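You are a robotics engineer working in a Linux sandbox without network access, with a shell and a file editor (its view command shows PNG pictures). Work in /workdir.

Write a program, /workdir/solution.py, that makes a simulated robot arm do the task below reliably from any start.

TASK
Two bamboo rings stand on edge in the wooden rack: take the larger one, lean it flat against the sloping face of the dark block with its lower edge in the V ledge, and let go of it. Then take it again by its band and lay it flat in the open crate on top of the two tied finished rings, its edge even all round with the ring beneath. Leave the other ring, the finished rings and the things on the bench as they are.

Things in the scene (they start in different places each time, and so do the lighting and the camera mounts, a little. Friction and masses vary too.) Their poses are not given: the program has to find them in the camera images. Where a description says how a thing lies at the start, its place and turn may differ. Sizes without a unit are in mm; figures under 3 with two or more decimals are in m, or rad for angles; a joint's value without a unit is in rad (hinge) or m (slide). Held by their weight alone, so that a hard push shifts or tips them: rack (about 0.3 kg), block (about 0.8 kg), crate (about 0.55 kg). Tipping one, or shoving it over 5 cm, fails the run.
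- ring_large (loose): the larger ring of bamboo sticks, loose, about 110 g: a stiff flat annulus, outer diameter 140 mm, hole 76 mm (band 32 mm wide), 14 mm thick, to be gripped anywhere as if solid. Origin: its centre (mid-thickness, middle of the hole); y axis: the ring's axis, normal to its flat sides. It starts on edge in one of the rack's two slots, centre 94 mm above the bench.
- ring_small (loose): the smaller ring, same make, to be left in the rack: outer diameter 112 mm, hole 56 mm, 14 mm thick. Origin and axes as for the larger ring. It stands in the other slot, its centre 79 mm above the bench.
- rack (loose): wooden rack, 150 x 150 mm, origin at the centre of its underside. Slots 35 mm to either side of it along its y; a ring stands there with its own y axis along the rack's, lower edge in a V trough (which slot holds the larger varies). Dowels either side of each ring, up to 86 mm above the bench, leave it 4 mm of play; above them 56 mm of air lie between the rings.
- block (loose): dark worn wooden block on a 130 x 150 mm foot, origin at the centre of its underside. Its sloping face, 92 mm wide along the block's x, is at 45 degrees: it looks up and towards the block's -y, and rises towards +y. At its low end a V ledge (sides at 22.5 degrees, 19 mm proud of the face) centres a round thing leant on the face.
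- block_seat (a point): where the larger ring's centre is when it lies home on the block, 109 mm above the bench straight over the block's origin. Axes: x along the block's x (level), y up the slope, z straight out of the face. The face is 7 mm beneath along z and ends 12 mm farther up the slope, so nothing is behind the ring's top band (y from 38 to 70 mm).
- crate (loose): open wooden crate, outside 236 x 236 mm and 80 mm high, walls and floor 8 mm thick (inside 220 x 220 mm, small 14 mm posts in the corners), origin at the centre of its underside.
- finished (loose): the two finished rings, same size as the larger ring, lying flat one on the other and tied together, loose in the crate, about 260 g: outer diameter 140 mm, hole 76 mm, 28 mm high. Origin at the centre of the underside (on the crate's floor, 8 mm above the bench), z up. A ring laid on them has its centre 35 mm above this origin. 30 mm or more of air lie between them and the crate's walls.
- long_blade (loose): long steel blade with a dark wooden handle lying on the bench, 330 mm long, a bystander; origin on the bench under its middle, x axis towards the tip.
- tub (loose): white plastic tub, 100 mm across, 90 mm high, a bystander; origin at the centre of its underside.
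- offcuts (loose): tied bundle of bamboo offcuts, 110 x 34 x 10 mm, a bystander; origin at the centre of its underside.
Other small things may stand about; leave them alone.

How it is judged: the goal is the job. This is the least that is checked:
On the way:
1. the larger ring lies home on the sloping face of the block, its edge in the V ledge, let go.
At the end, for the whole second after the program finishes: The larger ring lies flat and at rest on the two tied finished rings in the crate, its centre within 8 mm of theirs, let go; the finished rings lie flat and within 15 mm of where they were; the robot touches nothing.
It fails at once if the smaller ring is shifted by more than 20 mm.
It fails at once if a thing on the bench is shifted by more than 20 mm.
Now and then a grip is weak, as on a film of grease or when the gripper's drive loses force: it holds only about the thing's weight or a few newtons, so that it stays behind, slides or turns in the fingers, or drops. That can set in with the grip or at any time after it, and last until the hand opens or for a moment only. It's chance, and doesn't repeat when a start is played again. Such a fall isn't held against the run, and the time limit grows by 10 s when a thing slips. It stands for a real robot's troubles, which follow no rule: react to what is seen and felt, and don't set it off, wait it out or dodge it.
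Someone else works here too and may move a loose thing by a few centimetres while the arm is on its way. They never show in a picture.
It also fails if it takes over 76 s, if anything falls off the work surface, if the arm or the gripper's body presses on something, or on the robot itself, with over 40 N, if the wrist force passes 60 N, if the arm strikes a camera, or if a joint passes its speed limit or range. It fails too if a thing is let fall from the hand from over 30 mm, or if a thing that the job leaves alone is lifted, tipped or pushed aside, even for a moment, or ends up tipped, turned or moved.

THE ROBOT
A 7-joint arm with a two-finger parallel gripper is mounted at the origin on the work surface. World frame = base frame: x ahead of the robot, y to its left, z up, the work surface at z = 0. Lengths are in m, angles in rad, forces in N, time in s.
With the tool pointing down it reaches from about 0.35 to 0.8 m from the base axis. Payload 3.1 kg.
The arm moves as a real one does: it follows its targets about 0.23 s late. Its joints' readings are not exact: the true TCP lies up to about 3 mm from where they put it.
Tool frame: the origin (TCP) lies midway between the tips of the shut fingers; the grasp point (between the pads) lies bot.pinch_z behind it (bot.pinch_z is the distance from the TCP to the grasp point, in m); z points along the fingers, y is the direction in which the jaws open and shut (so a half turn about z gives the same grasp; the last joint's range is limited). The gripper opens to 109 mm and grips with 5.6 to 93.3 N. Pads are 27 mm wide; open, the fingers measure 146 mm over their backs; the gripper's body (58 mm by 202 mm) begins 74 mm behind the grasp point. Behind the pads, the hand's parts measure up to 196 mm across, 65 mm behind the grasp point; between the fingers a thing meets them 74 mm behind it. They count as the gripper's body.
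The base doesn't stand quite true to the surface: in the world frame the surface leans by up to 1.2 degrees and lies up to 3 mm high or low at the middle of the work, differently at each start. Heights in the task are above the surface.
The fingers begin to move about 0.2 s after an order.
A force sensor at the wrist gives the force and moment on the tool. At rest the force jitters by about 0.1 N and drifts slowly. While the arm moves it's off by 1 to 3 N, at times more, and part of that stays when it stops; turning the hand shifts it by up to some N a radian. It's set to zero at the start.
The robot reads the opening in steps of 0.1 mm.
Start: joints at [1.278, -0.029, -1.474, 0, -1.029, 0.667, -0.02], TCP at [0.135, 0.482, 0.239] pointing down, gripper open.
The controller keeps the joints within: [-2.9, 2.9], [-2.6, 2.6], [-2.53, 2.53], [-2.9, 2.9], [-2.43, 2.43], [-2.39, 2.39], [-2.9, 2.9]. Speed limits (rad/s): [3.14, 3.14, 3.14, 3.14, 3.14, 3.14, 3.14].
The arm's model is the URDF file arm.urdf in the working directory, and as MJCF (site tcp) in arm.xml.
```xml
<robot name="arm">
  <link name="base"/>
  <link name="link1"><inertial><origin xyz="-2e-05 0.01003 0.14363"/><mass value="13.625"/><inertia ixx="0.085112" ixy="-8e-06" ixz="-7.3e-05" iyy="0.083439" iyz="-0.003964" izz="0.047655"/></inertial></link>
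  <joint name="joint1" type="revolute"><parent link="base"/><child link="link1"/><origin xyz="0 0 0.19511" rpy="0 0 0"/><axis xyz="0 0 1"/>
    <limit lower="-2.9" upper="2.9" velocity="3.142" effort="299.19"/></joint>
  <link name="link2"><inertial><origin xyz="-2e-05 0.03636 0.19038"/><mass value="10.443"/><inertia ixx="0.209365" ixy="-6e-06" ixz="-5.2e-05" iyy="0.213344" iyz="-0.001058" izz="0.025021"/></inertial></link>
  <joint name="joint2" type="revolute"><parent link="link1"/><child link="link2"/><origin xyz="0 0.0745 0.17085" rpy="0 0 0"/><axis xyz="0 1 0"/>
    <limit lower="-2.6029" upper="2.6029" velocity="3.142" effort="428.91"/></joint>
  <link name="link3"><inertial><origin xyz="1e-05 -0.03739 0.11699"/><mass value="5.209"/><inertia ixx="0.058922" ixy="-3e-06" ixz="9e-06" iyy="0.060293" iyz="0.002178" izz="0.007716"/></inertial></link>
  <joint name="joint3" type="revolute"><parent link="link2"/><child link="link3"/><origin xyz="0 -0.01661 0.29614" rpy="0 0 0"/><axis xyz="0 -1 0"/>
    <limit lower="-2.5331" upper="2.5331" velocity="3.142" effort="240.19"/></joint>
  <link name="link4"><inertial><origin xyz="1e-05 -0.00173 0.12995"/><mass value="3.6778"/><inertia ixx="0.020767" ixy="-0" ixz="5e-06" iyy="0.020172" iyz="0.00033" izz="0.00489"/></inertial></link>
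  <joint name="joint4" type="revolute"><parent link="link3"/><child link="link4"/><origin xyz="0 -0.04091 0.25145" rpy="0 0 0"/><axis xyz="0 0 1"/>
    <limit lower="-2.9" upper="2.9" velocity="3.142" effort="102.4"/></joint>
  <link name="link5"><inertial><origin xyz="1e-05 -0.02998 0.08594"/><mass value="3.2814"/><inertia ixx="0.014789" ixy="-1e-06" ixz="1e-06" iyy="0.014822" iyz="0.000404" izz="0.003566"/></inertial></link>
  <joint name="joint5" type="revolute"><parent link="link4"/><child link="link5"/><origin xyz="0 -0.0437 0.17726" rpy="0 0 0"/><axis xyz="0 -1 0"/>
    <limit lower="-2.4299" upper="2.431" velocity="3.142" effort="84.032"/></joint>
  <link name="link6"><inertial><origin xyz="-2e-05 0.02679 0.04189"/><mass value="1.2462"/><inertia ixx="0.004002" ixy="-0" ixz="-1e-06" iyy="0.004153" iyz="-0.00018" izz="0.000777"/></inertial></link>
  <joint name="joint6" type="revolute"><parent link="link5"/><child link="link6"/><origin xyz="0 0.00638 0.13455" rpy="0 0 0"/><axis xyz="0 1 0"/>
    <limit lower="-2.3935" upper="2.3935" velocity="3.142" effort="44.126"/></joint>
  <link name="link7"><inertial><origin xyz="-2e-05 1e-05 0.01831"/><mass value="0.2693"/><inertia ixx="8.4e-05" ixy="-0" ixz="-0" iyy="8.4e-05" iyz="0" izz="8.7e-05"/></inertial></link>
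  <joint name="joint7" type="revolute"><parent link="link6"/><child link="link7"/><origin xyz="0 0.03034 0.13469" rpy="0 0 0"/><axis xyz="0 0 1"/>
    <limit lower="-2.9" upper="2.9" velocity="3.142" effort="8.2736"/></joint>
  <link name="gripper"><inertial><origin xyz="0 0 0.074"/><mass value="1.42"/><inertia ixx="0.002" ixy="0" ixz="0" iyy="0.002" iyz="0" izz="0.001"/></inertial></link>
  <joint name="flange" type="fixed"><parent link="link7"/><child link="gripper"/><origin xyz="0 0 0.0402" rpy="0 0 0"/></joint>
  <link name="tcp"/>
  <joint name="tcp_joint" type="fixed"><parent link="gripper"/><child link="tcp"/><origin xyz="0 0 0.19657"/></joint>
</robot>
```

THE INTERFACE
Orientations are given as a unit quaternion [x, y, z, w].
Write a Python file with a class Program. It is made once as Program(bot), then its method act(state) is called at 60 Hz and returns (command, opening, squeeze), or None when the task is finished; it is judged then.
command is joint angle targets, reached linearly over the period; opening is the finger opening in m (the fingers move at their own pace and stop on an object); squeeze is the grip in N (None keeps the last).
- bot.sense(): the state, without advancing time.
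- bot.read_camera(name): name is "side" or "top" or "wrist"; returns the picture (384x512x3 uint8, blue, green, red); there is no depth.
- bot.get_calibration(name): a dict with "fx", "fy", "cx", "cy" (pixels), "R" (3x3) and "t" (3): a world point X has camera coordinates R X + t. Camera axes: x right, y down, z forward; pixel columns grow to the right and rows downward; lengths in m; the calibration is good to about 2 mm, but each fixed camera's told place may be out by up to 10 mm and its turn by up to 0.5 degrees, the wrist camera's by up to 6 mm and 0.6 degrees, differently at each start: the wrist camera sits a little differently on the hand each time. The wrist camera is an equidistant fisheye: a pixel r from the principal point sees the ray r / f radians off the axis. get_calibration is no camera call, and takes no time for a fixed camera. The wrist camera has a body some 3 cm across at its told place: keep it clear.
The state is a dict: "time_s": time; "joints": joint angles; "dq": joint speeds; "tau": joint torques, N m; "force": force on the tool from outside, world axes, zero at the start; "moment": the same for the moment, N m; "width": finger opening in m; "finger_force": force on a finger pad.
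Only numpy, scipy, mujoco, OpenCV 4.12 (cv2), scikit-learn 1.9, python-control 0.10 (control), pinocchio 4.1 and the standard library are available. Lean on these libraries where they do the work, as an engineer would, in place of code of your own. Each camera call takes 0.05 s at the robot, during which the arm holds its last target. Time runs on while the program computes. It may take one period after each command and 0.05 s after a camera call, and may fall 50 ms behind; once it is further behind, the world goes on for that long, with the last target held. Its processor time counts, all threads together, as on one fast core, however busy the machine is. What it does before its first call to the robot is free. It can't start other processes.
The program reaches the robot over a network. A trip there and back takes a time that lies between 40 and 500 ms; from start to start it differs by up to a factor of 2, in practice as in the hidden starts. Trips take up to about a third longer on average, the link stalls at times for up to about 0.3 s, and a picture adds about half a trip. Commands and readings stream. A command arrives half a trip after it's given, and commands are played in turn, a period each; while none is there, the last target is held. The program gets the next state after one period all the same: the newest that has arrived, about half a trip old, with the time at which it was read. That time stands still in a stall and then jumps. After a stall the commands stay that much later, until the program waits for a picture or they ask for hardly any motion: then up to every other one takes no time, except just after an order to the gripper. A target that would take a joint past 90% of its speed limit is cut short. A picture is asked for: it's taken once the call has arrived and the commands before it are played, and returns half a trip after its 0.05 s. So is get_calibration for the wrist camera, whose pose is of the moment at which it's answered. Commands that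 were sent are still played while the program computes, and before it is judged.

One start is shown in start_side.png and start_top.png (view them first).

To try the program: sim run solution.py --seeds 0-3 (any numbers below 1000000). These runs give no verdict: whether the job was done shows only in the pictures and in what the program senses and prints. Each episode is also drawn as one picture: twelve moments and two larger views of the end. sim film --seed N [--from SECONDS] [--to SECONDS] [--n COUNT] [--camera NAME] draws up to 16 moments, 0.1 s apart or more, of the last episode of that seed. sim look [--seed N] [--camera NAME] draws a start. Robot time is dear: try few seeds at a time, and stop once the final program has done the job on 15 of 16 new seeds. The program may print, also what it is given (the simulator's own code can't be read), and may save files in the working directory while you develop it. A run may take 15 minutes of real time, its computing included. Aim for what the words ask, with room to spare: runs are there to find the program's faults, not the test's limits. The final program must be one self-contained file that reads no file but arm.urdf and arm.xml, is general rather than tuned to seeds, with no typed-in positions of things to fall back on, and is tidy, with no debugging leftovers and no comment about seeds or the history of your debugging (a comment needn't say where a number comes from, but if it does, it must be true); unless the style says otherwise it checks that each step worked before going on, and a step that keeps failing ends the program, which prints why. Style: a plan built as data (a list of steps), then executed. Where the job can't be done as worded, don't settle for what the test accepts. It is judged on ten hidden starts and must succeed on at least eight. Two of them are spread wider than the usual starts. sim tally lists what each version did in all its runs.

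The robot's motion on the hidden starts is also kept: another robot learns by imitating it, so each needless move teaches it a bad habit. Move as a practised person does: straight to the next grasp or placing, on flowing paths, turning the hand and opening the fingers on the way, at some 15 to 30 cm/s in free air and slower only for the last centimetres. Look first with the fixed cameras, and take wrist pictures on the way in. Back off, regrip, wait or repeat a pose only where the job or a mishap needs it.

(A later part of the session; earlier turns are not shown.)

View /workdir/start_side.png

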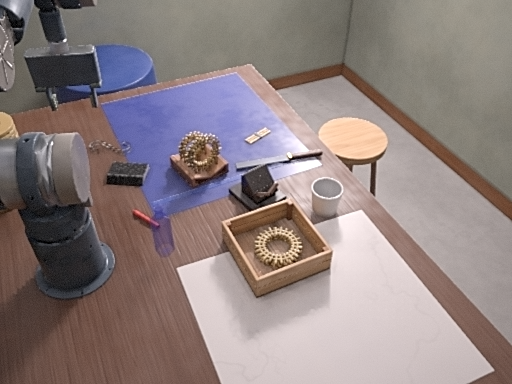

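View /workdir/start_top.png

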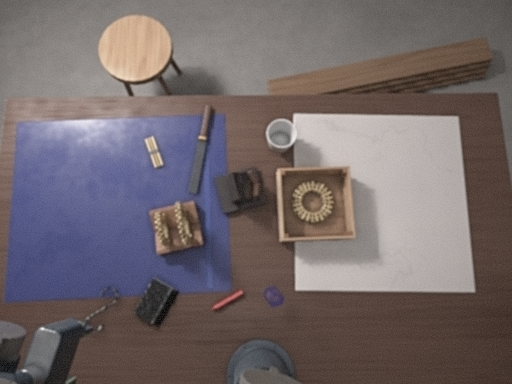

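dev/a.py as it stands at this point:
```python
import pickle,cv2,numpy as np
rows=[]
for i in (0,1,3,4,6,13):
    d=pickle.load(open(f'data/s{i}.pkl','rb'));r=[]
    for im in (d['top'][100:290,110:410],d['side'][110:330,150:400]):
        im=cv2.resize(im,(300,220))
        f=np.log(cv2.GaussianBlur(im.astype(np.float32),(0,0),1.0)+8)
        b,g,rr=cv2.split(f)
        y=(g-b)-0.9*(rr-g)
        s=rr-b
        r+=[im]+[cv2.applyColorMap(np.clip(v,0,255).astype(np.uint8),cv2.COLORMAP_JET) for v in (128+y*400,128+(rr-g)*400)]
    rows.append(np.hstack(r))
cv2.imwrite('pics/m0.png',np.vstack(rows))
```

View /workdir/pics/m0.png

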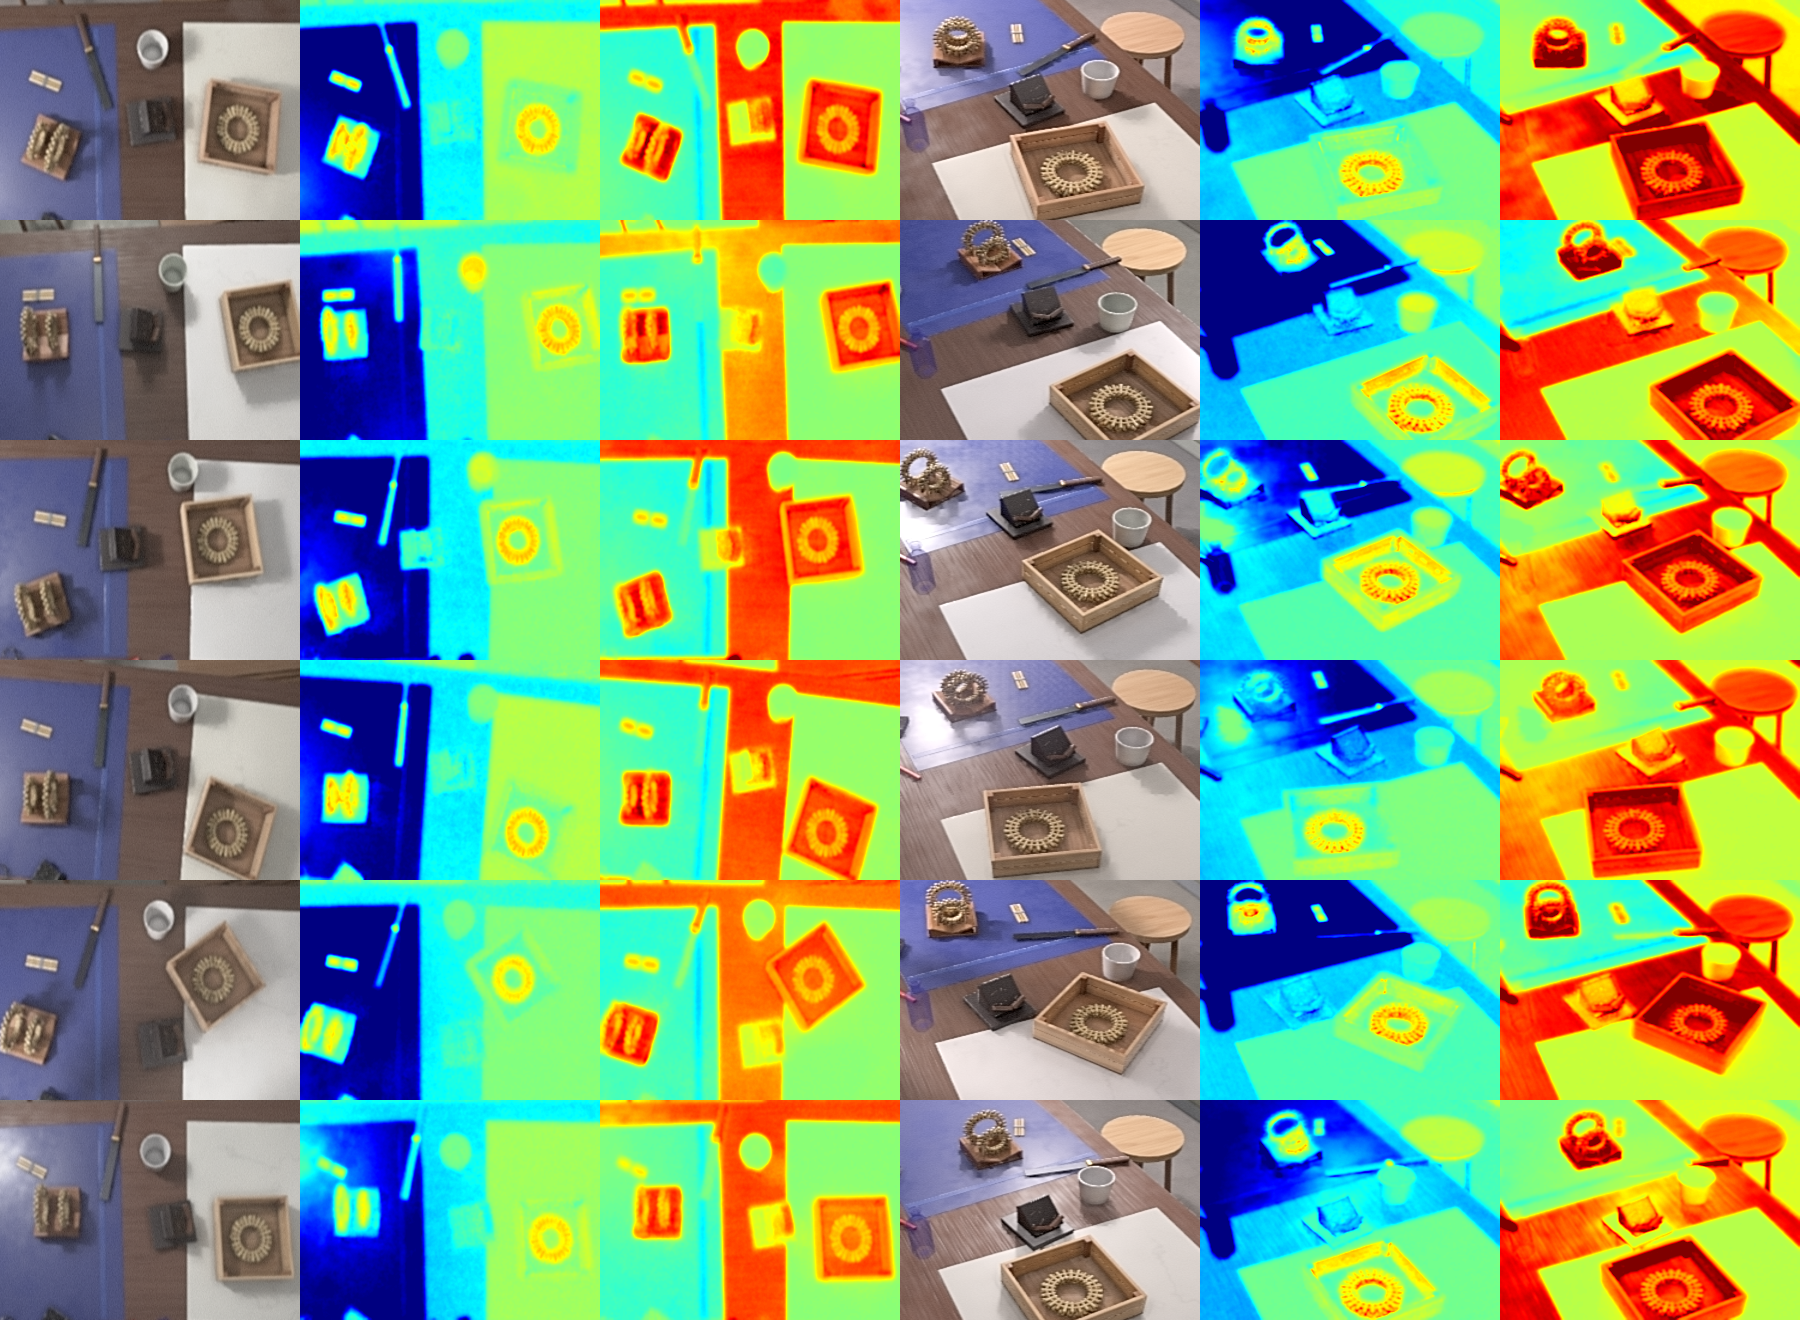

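```bash
cd /workdir; cat > dev/kin.py <<'E'
import numpy as np, mujoco
from scipy.spatial.transform import Rotation as Rot
m=mujoco.MjModel.from_xml_path('/workdir/arm.xml');D=mujoco.MjData(m)
def fk(q):
    D.qpos[:]=q;mujoco.mj_kinematics(m,D);return D.site_xpos[0].copy(),D.site_xmat[0].reshape(3,3).copy()
W=np.array([1,1,1,.7,1,1,1.5])
def ik(q,p,R,n=3):
    q=q.copy();J=np.zeros((6,7))
    for _ in range(n):
        p0,R0=fk(q);mujoco.mj_comPos(m,D);mujoco.mj_jacSite(m,D,J[:3],J[3:],0)
        e=np.r_[p-p0,Rot.from_matrix(R@R0.T).as_rotvec()]
        Jw=J*W; q+=W*(Jw.T@np.linalg.solve(Jw@Jw.T+1e-5*np.eye(6),e))
    return q
def tool(yaw,tilt):
    return Rot.from_euler('ZX',[yaw,tilt]).as_matrix()@np.diag([-1.,1,-1])
def path(q,p,R,n):
    p0,R0=fk(q);rv=Rot.from_matrix(R@R0.T).as_rotvec();o=[]
    for k in range(1,n+1):
        s=k/n;s=s**3*(10-15*s+6*s*s)
        q=ik(q,p0+(p-p0)*s,Rot.from_rotvec(rv*s).as_matrix()@R0);o.append(q)
    return o
if __name__=='__main__':
    np.set_printoptions(precision=2,suppress=True)
    for x,yaw in((.45,.4),(.45,-.4),(.62,.4),(.62,-.4)):
        q=np.array([1.278, -0.029, -1.474, 0, -1.029, 0.667, -0.02])
        for p,R in [([x,.27,.25],tool(-yaw,0)),([x,.27,.14],tool(-yaw,0)),([x,.05,.14],tool(yaw,-.785)),([x,.05,.14],tool(yaw,.785)),([x,-.22,.04],tool(yaw,0))]:
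            q=path(q,np.array(p),R,100)[-1];print(q,fk(q)[1][:,2], D.xpos[[4,5,6,7],2])
        print()
E
python dev/kin.py
cat > dev/a.py <<'E'
import pickle,cv2,numpy as np
# ortho view with grid
for i in (0,):
    d=pickle.load(open(f'data/s{i}.pkl','rb'));c=d['top_cal']
    X,Y=np.meshgrid(np.arange(.8,.3,-.001),np.arange(.45,-.45,-.001),indexing='ij')
    P=np.stack([X,Y,0*X+.02],-1)@c['R'].T+c['t']
    o=cv2.remap(d['top'],(P[...,0]/P[...,2]*c['fx']+c['cx']).astype('f'),(P[...,1]/P[...,2]*c['fy']+c['cy']).astype('f'),cv2.INTER_CUBIC)
    cv2.imwrite('pics/m0.png',o)
E
python dev/a.py
```

View /workdir/pics/m0.png

```text
[ 0.52  0.04 -1.39 -0.   -1.    0.71  0.92] [ 0. -0. -1.] [0.7  0.72 0.62 0.49]
[ 0.52  0.09 -1.56  0.   -0.94  0.55  0.92] [-0. -0. -1.] [0.64 0.63 0.51 0.38]
[ 0.84  0.07 -1.87 -0.69 -1.06  0.53  0.57] [ 0.28 -0.65 -0.71] [0.57 0.53 0.42 0.31]
[-0.45  0.45 -1.39  0.52 -1.03  0.87 -0.83] [-0.28  0.65 -0.71] [0.57 0.5  0.39 0.31]
[-0.47  0.13 -1.73 -0.   -0.88  0.39 -0.87] [ 0. -0. -1.] [0.59 0.54 0.41 0.28]

[ 0.52  0.04 -1.39  0.   -1.    0.71  0.12] [-0. -0. -1.] [0.7  0.72 0.62 0.49]
[ 0.52  0.09 -1.56  0.   -0.94  0.55  0.12] [ 0.  0. -1.] [0.64 0.63 0.51 0.38]
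[ 0.55  0.56 -1.25 -0.46 -0.99  0.98  0.91] [-0.28 -0.65 -0.71] [0.56 0.53 0.42 0.31]
[-0.74 -0.14 -2.06  0.73 -1.1   0.45 -0.48] [ 0.28  0.65 -0.71] [0.57 0.48 0.38 0.31]
[-0.47  0.12 -1.75 -0.   -0.86  0.42 -0.07] [ 0. -0. -1.] [0.59 0.53 0.41 0.28]

[ 0.4   0.51 -0.89  0.   -0.78  0.96  0.8 ] [ 0.  0. -1.] [0.67 0.7  0.62 0.49]
[ 0.4   0.54 -1.06 -0.   -0.75  0.79  0.8 ] [-0. -0. -1.] [0.61 0.61 0.51 0.38]
[ 0.61  0.43 -1.47 -0.77 -0.85  0.63  0.38] [ 0.28 -0.65 -0.71] [0.55 0.52 0.42 0.31]
[-0.35  0.91 -0.79  0.6  -0.77  1.2  -0.66] [-0.28  0.65 -0.71] [0.52 0.47 0.39 0.31]
[-0.36  0.57 -1.23 -0.   -0.7   0.65 -0.76] [-0. -0. -1.] [0.56 0.52 0.41 0.28]

[ 0.4   0.51 -0.89 -0.   -0.78  0.96 -0.  ] [ 0. -0. -1.] [0.67 0.7  0.62 0.49]
[ 0.4   0.54 -1.06 -0.   -0.75  0.79 -0.  ] [-0. -0. -1.] [0.61 0.61 0.51 0.38]
[ 0.43  1.04 -0.61 -0.57 -0.72  1.34  0.71] [-0.28 -0.65 -0.71] [0.5  0.5  0.42 0.31]
[-0.51  0.3  -1.61  0.79 -0.89  0.52 -0.32] [ 0.28  0.65 -0.71] [0.56 0.48 0.38 0.31]
[-0.36  0.57 -1.22 -0.   -0.72  0.63  0.04] [-0. -0. -1.] [0.56 0.52 0.41 0.28]
```

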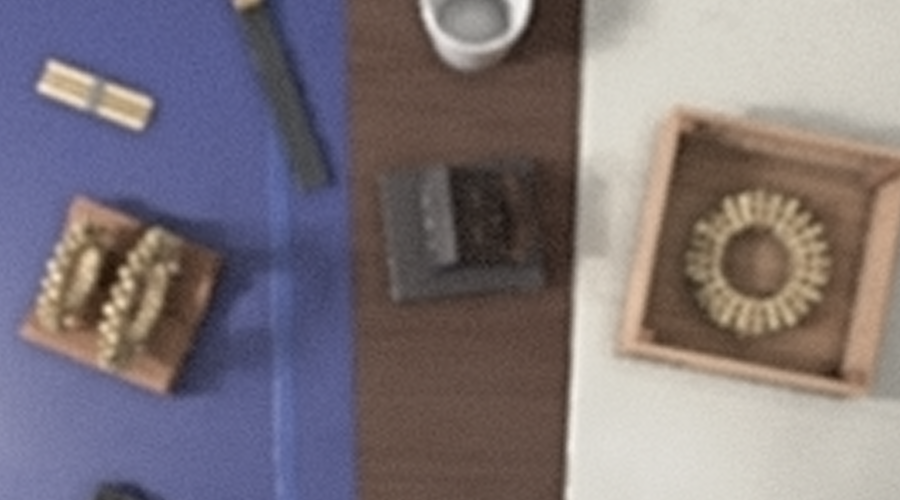

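```bash
cd /workdir; cat > dev/survey.py <<'E'
import numpy as np, pickle, sys
exec(open('/workdir/dev/kin.py').read().split("if __name__")[0])
class Program:
    def __init__(s, bot):
        s.bot=bot; s.g=s.run(); s.log=[]; s.pics=[]
    def run(s):
        q=np.array([1.278, -0.029, -1.474, 0, -1.029, 0.667, -0.02])
        for k in range(30): yield q,0.109,30
        s.pics.append((s.bot.read_camera('wrist'),s.bot.sense(),s.bot.get_calibration('wrist')))
        for p,yaw,t,w in [([.505,.295,.29],-.39,0,.05),([.505,.295,.21],-.39,0,.05),([.46,.24,.25],-.39,.5,.05),([.568,.05,.27],.06,-.5,.014),([.568,.06,.20],.06,-.785,.014),([.568,-.012,.2],.06,0,.0),([.46,-.012,.17],.06,0,.08),([.62,-.012,.2],.06,0,.03),([.568,-.07,.21],.06,.785,.05),([.54,-.26,.2],0,0,.05),([.54,-.26,.12],0,0,.05)]:
            for q in path(q,np.array(p),tool(yaw,t),110 if p[2]==.29 or t==.785 or p[1]<-.2 else 80): yield q,w,30
            for k in range(40): yield q,w,30
            s.pics.append((s.bot.read_camera('wrist'),s.bot.sense(),s.bot.get_calibration('wrist')))
    def act(s,st):
        r=next(s.g,None)
        if r is None: pickle.dump((s.log,s.pics),open('/workdir/data/survey0.pkl','wb'))
        else: s.log.append((st,r))
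        return r
E
time sim run dev/survey.py --seeds 0
cat > dev/a.py <<'E'
import pickle,cv2,numpy as np,matplotlib.pyplot as plt
from kin import *
log,pics=pickle.load(open('data/survey0.pkl','rb'))
t=[p[0] for p in pics]
cv2.imwrite('pics/m0.png',np.vstack([np.hstack(t[i:i+4])[:290] for i in (0,4,8)]))
T=np.array([l[0]['time_s'] for l in log]);P=np.array([fk(l[0]['joints'])[0] for l in log]);C=np.array([fk(l[1][0])[0] for l in log])
f,a=plt.subplots(5,figsize=(18,14))
a[0].plot(T,P);a[0].plot(T,C,'--');a[1].plot(T,(P-C)*1e3);a[1].set_ylim(-8,8);a[1].grid();a[2].plot(T,[l[0]['force'] for l in log]);a[3].plot(T,[l[0]['moment'] for l in log]);a[4].plot(T,[(l[0]['width'],l[1][1],l[0]['finger_force']/1000) for l in log]);plt.tight_layout();plt.savefig('pics/m1.png')
E
python dev/a.py
```

View /workdir/pics/m0.png

View /workdir/pics/m1.png

```text
seed 0: ran (28.96 s)
  peaks (forces smoothed over 0.04 s; joint_speed as a share of its limit): {'wrist_N': 1.22, 'joint_speed': 0.38}
seed 0 drawn, picture: /workdir/pics/film_17_0.png
1 run

real	0m40.898s
user	0m0.040s
sys	0m0.009s
```

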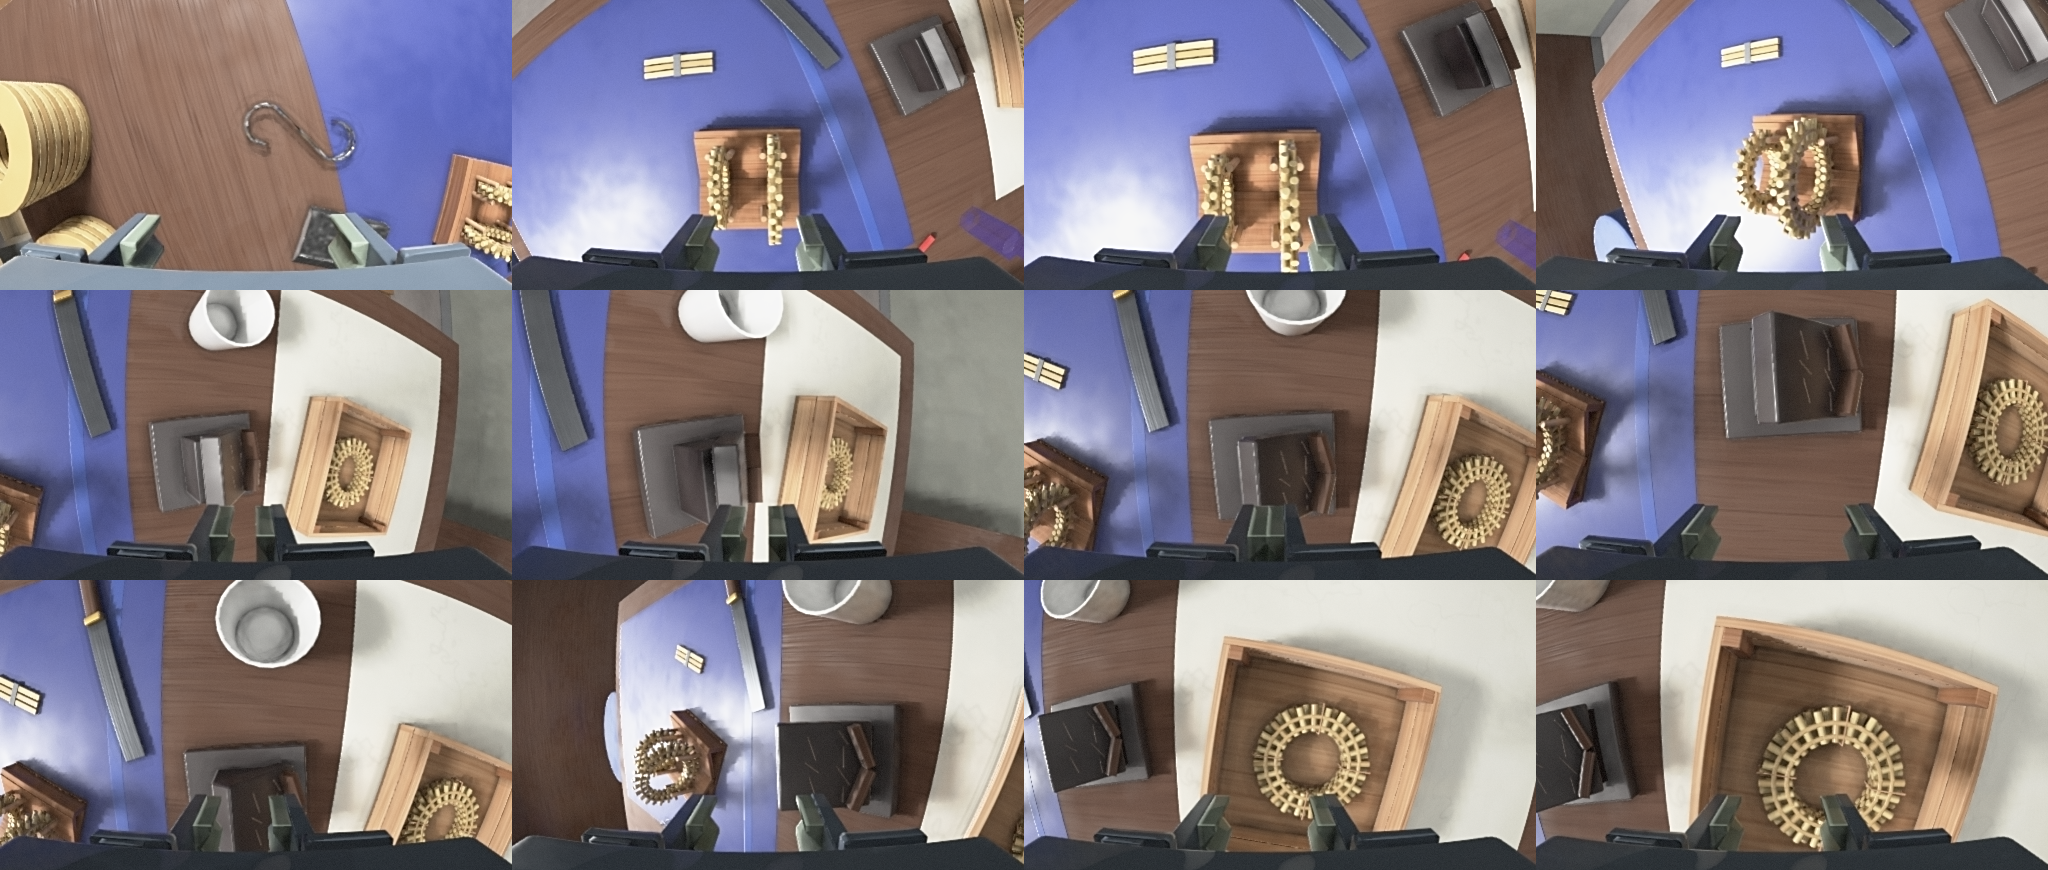

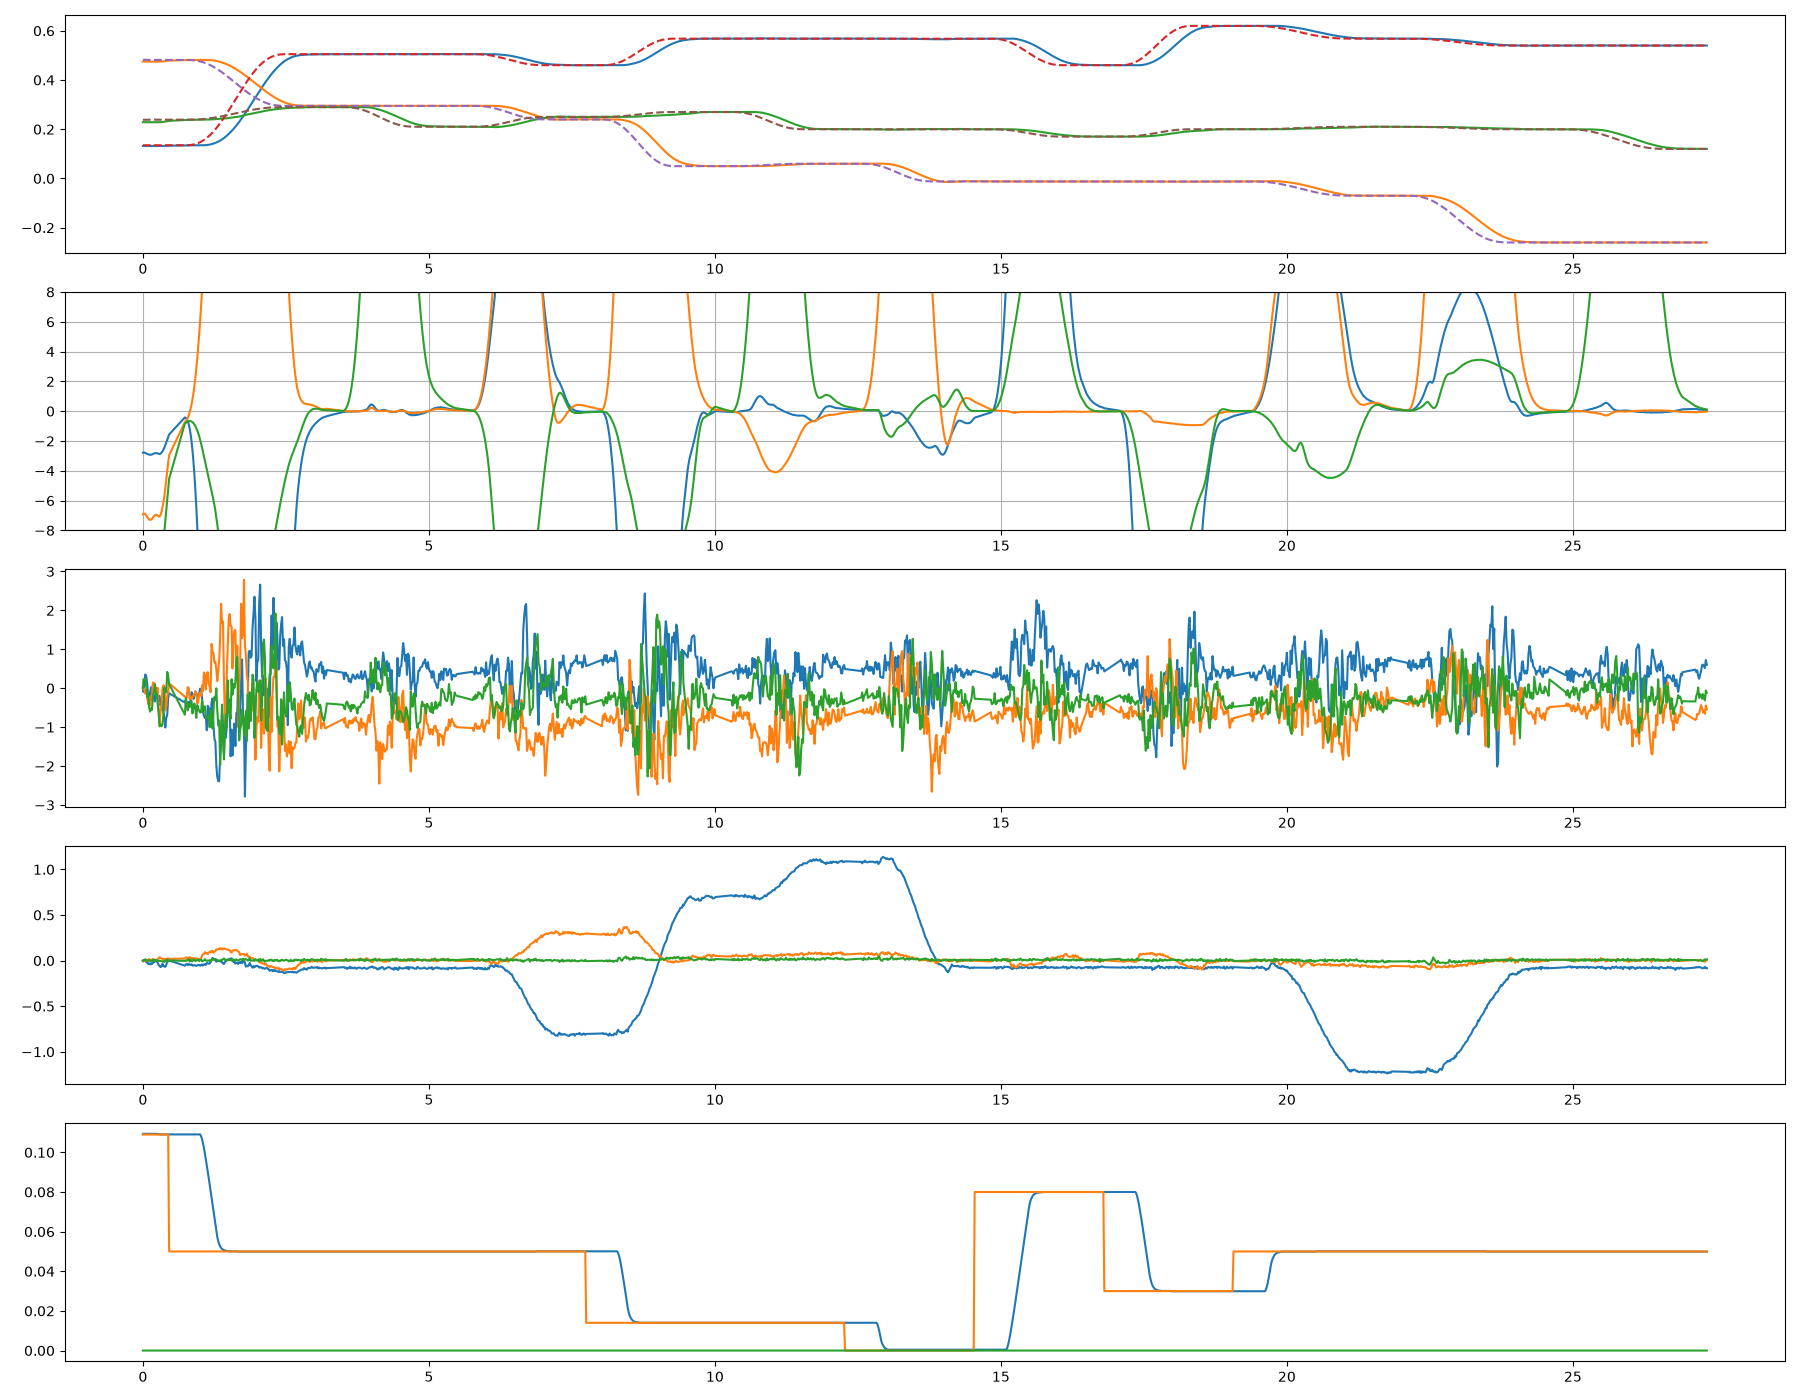

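```bash
cd /workdir; cat > dev/a.py <<'E'
import pickle,cv2,numpy as np
log,pics=pickle.load(open('data/survey0.pkl','rb'))
def crop(i,x,y,g=.7):
    im=pics[i][0][y:y+160,x:x+160]; im=((im/255.)**g*255).astype(np.uint8)
    return cv2.resize(im,None,fx=4,fy=4,interpolation=cv2.INTER_CUBIC)
t=[crop(2,352,0),crop(4,130,100),crop(5,110,105),crop(6,170,100),crop(7,175,5),crop(9,255,105)]
cv2.imwrite('pics/m0.png',np.vstack([np.hstack(t[:3]),np.hstack(t[3:])]))
t=[crop(1,160,110,1),crop(2,160,120,1),crop(3,185,100,1),crop(10,205,105,1),crop(11,215,115,1),crop(6,165,160,.6)]
cv2.imwrite('pics/m1.png',np.vstack([np.hstack(t[:3]),np.hstack(t[3:])]))
E
python dev/a.py
```

View /workdir/pics/m0.png

View /workdir/pics/m1.png

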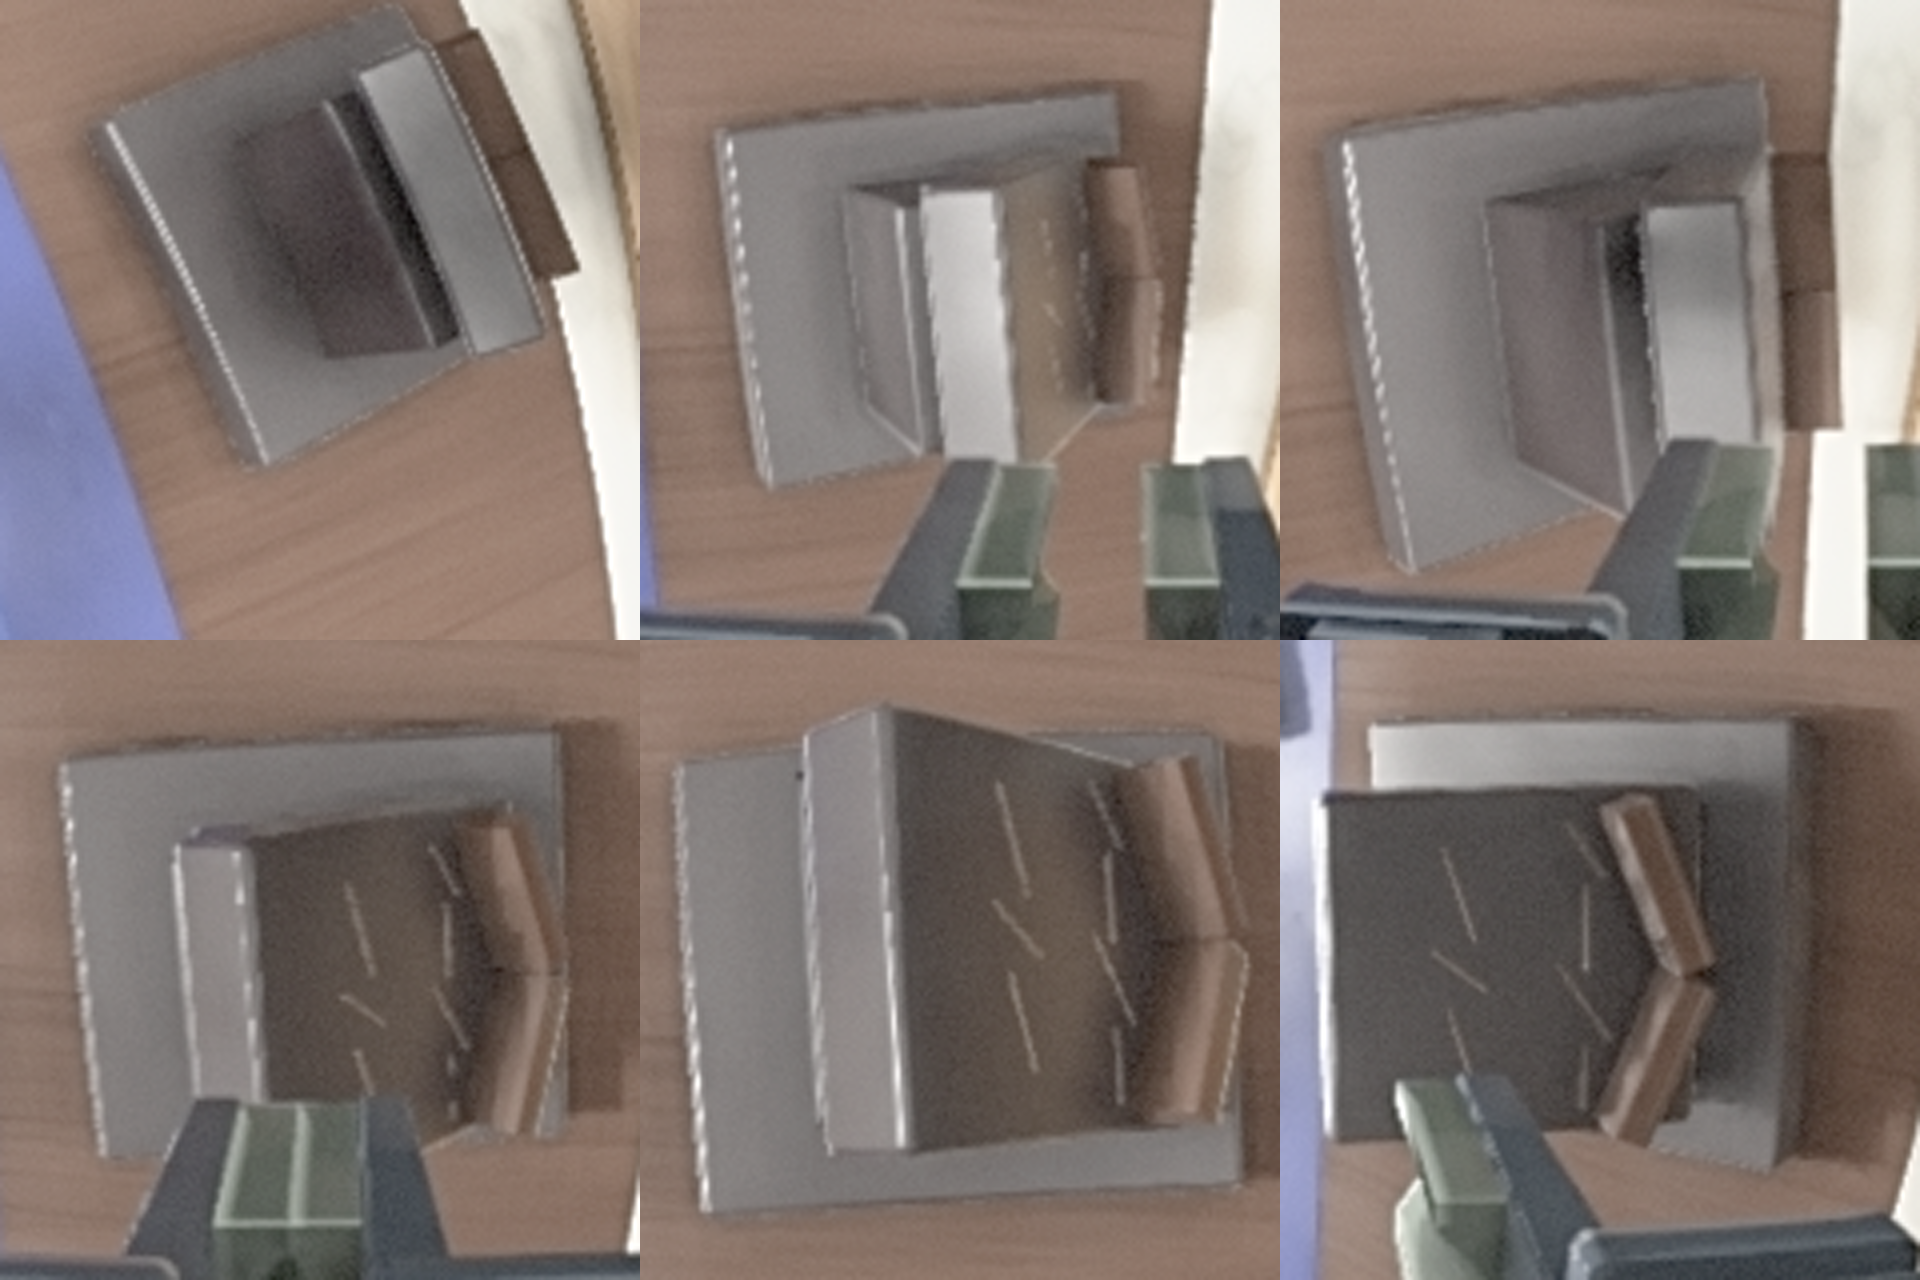

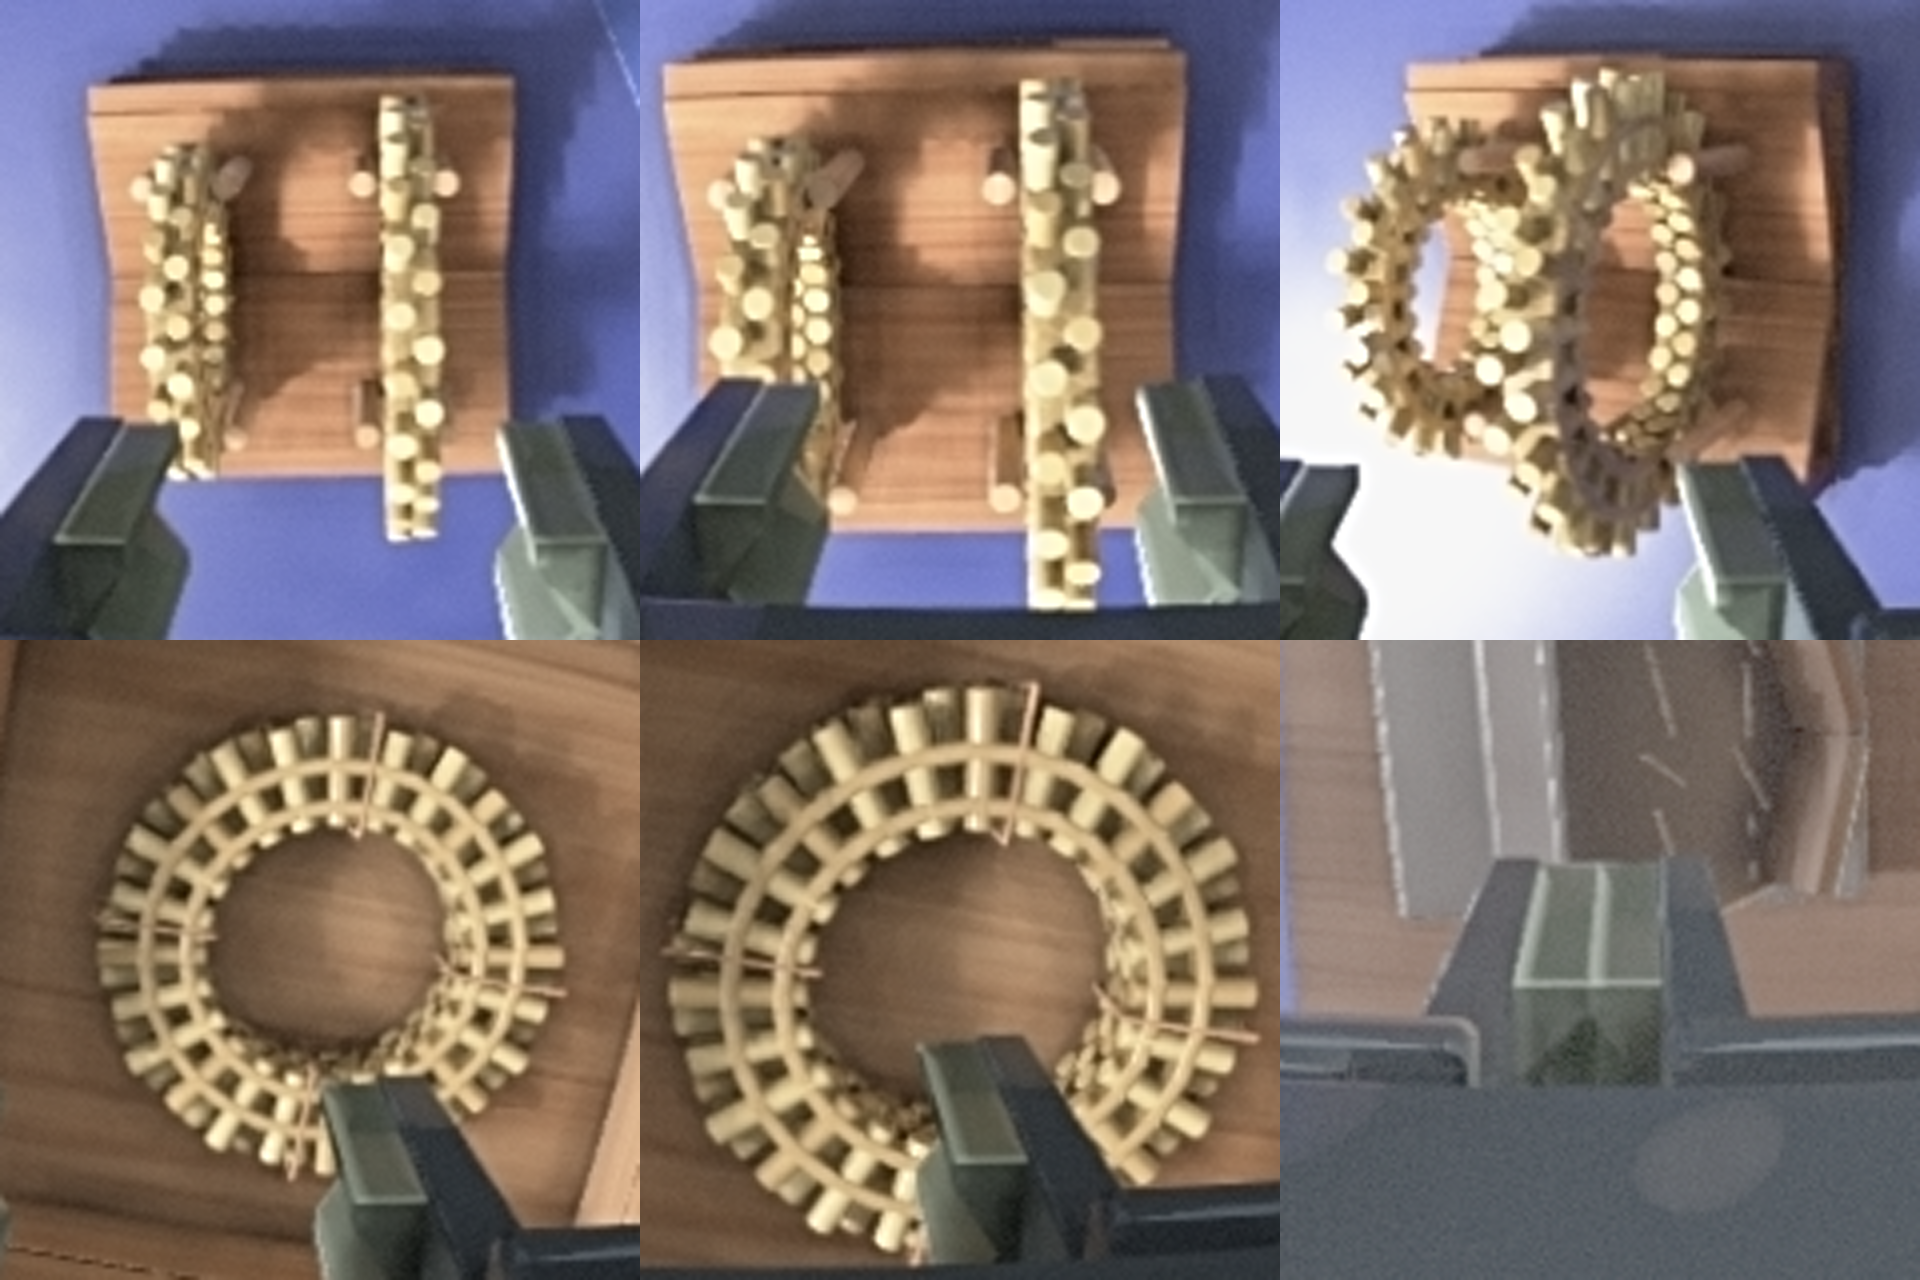

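```bash
cd /workdir; cat > dev/a.py <<'E'
import pickle,cv2,numpy as np
log,pics=pickle.load(open('data/survey0.pkl','rb'))
rows=[]
for i in (1,3,9,10):
    im=pics[i][0][:290]
    f=np.log(cv2.GaussianBlur(im.astype(np.float32),(0,0),.8)+12)
    b,g,r=cv2.split(f)
    rows.append(np.hstack([im]+[cv2.applyColorMap(np.clip(v,0,255).astype(np.uint8),cv2.COLORMAP_JET) for v in (128+((g-b)-.9*(r-g))*400,128+((g-b)-1.5*(r-g))*400,128+(r-g)*400)]))
cv2.imwrite('pics/m0.png',np.vstack(rows))
E
python dev/a.py
```

View /workdir/pics/m0.png

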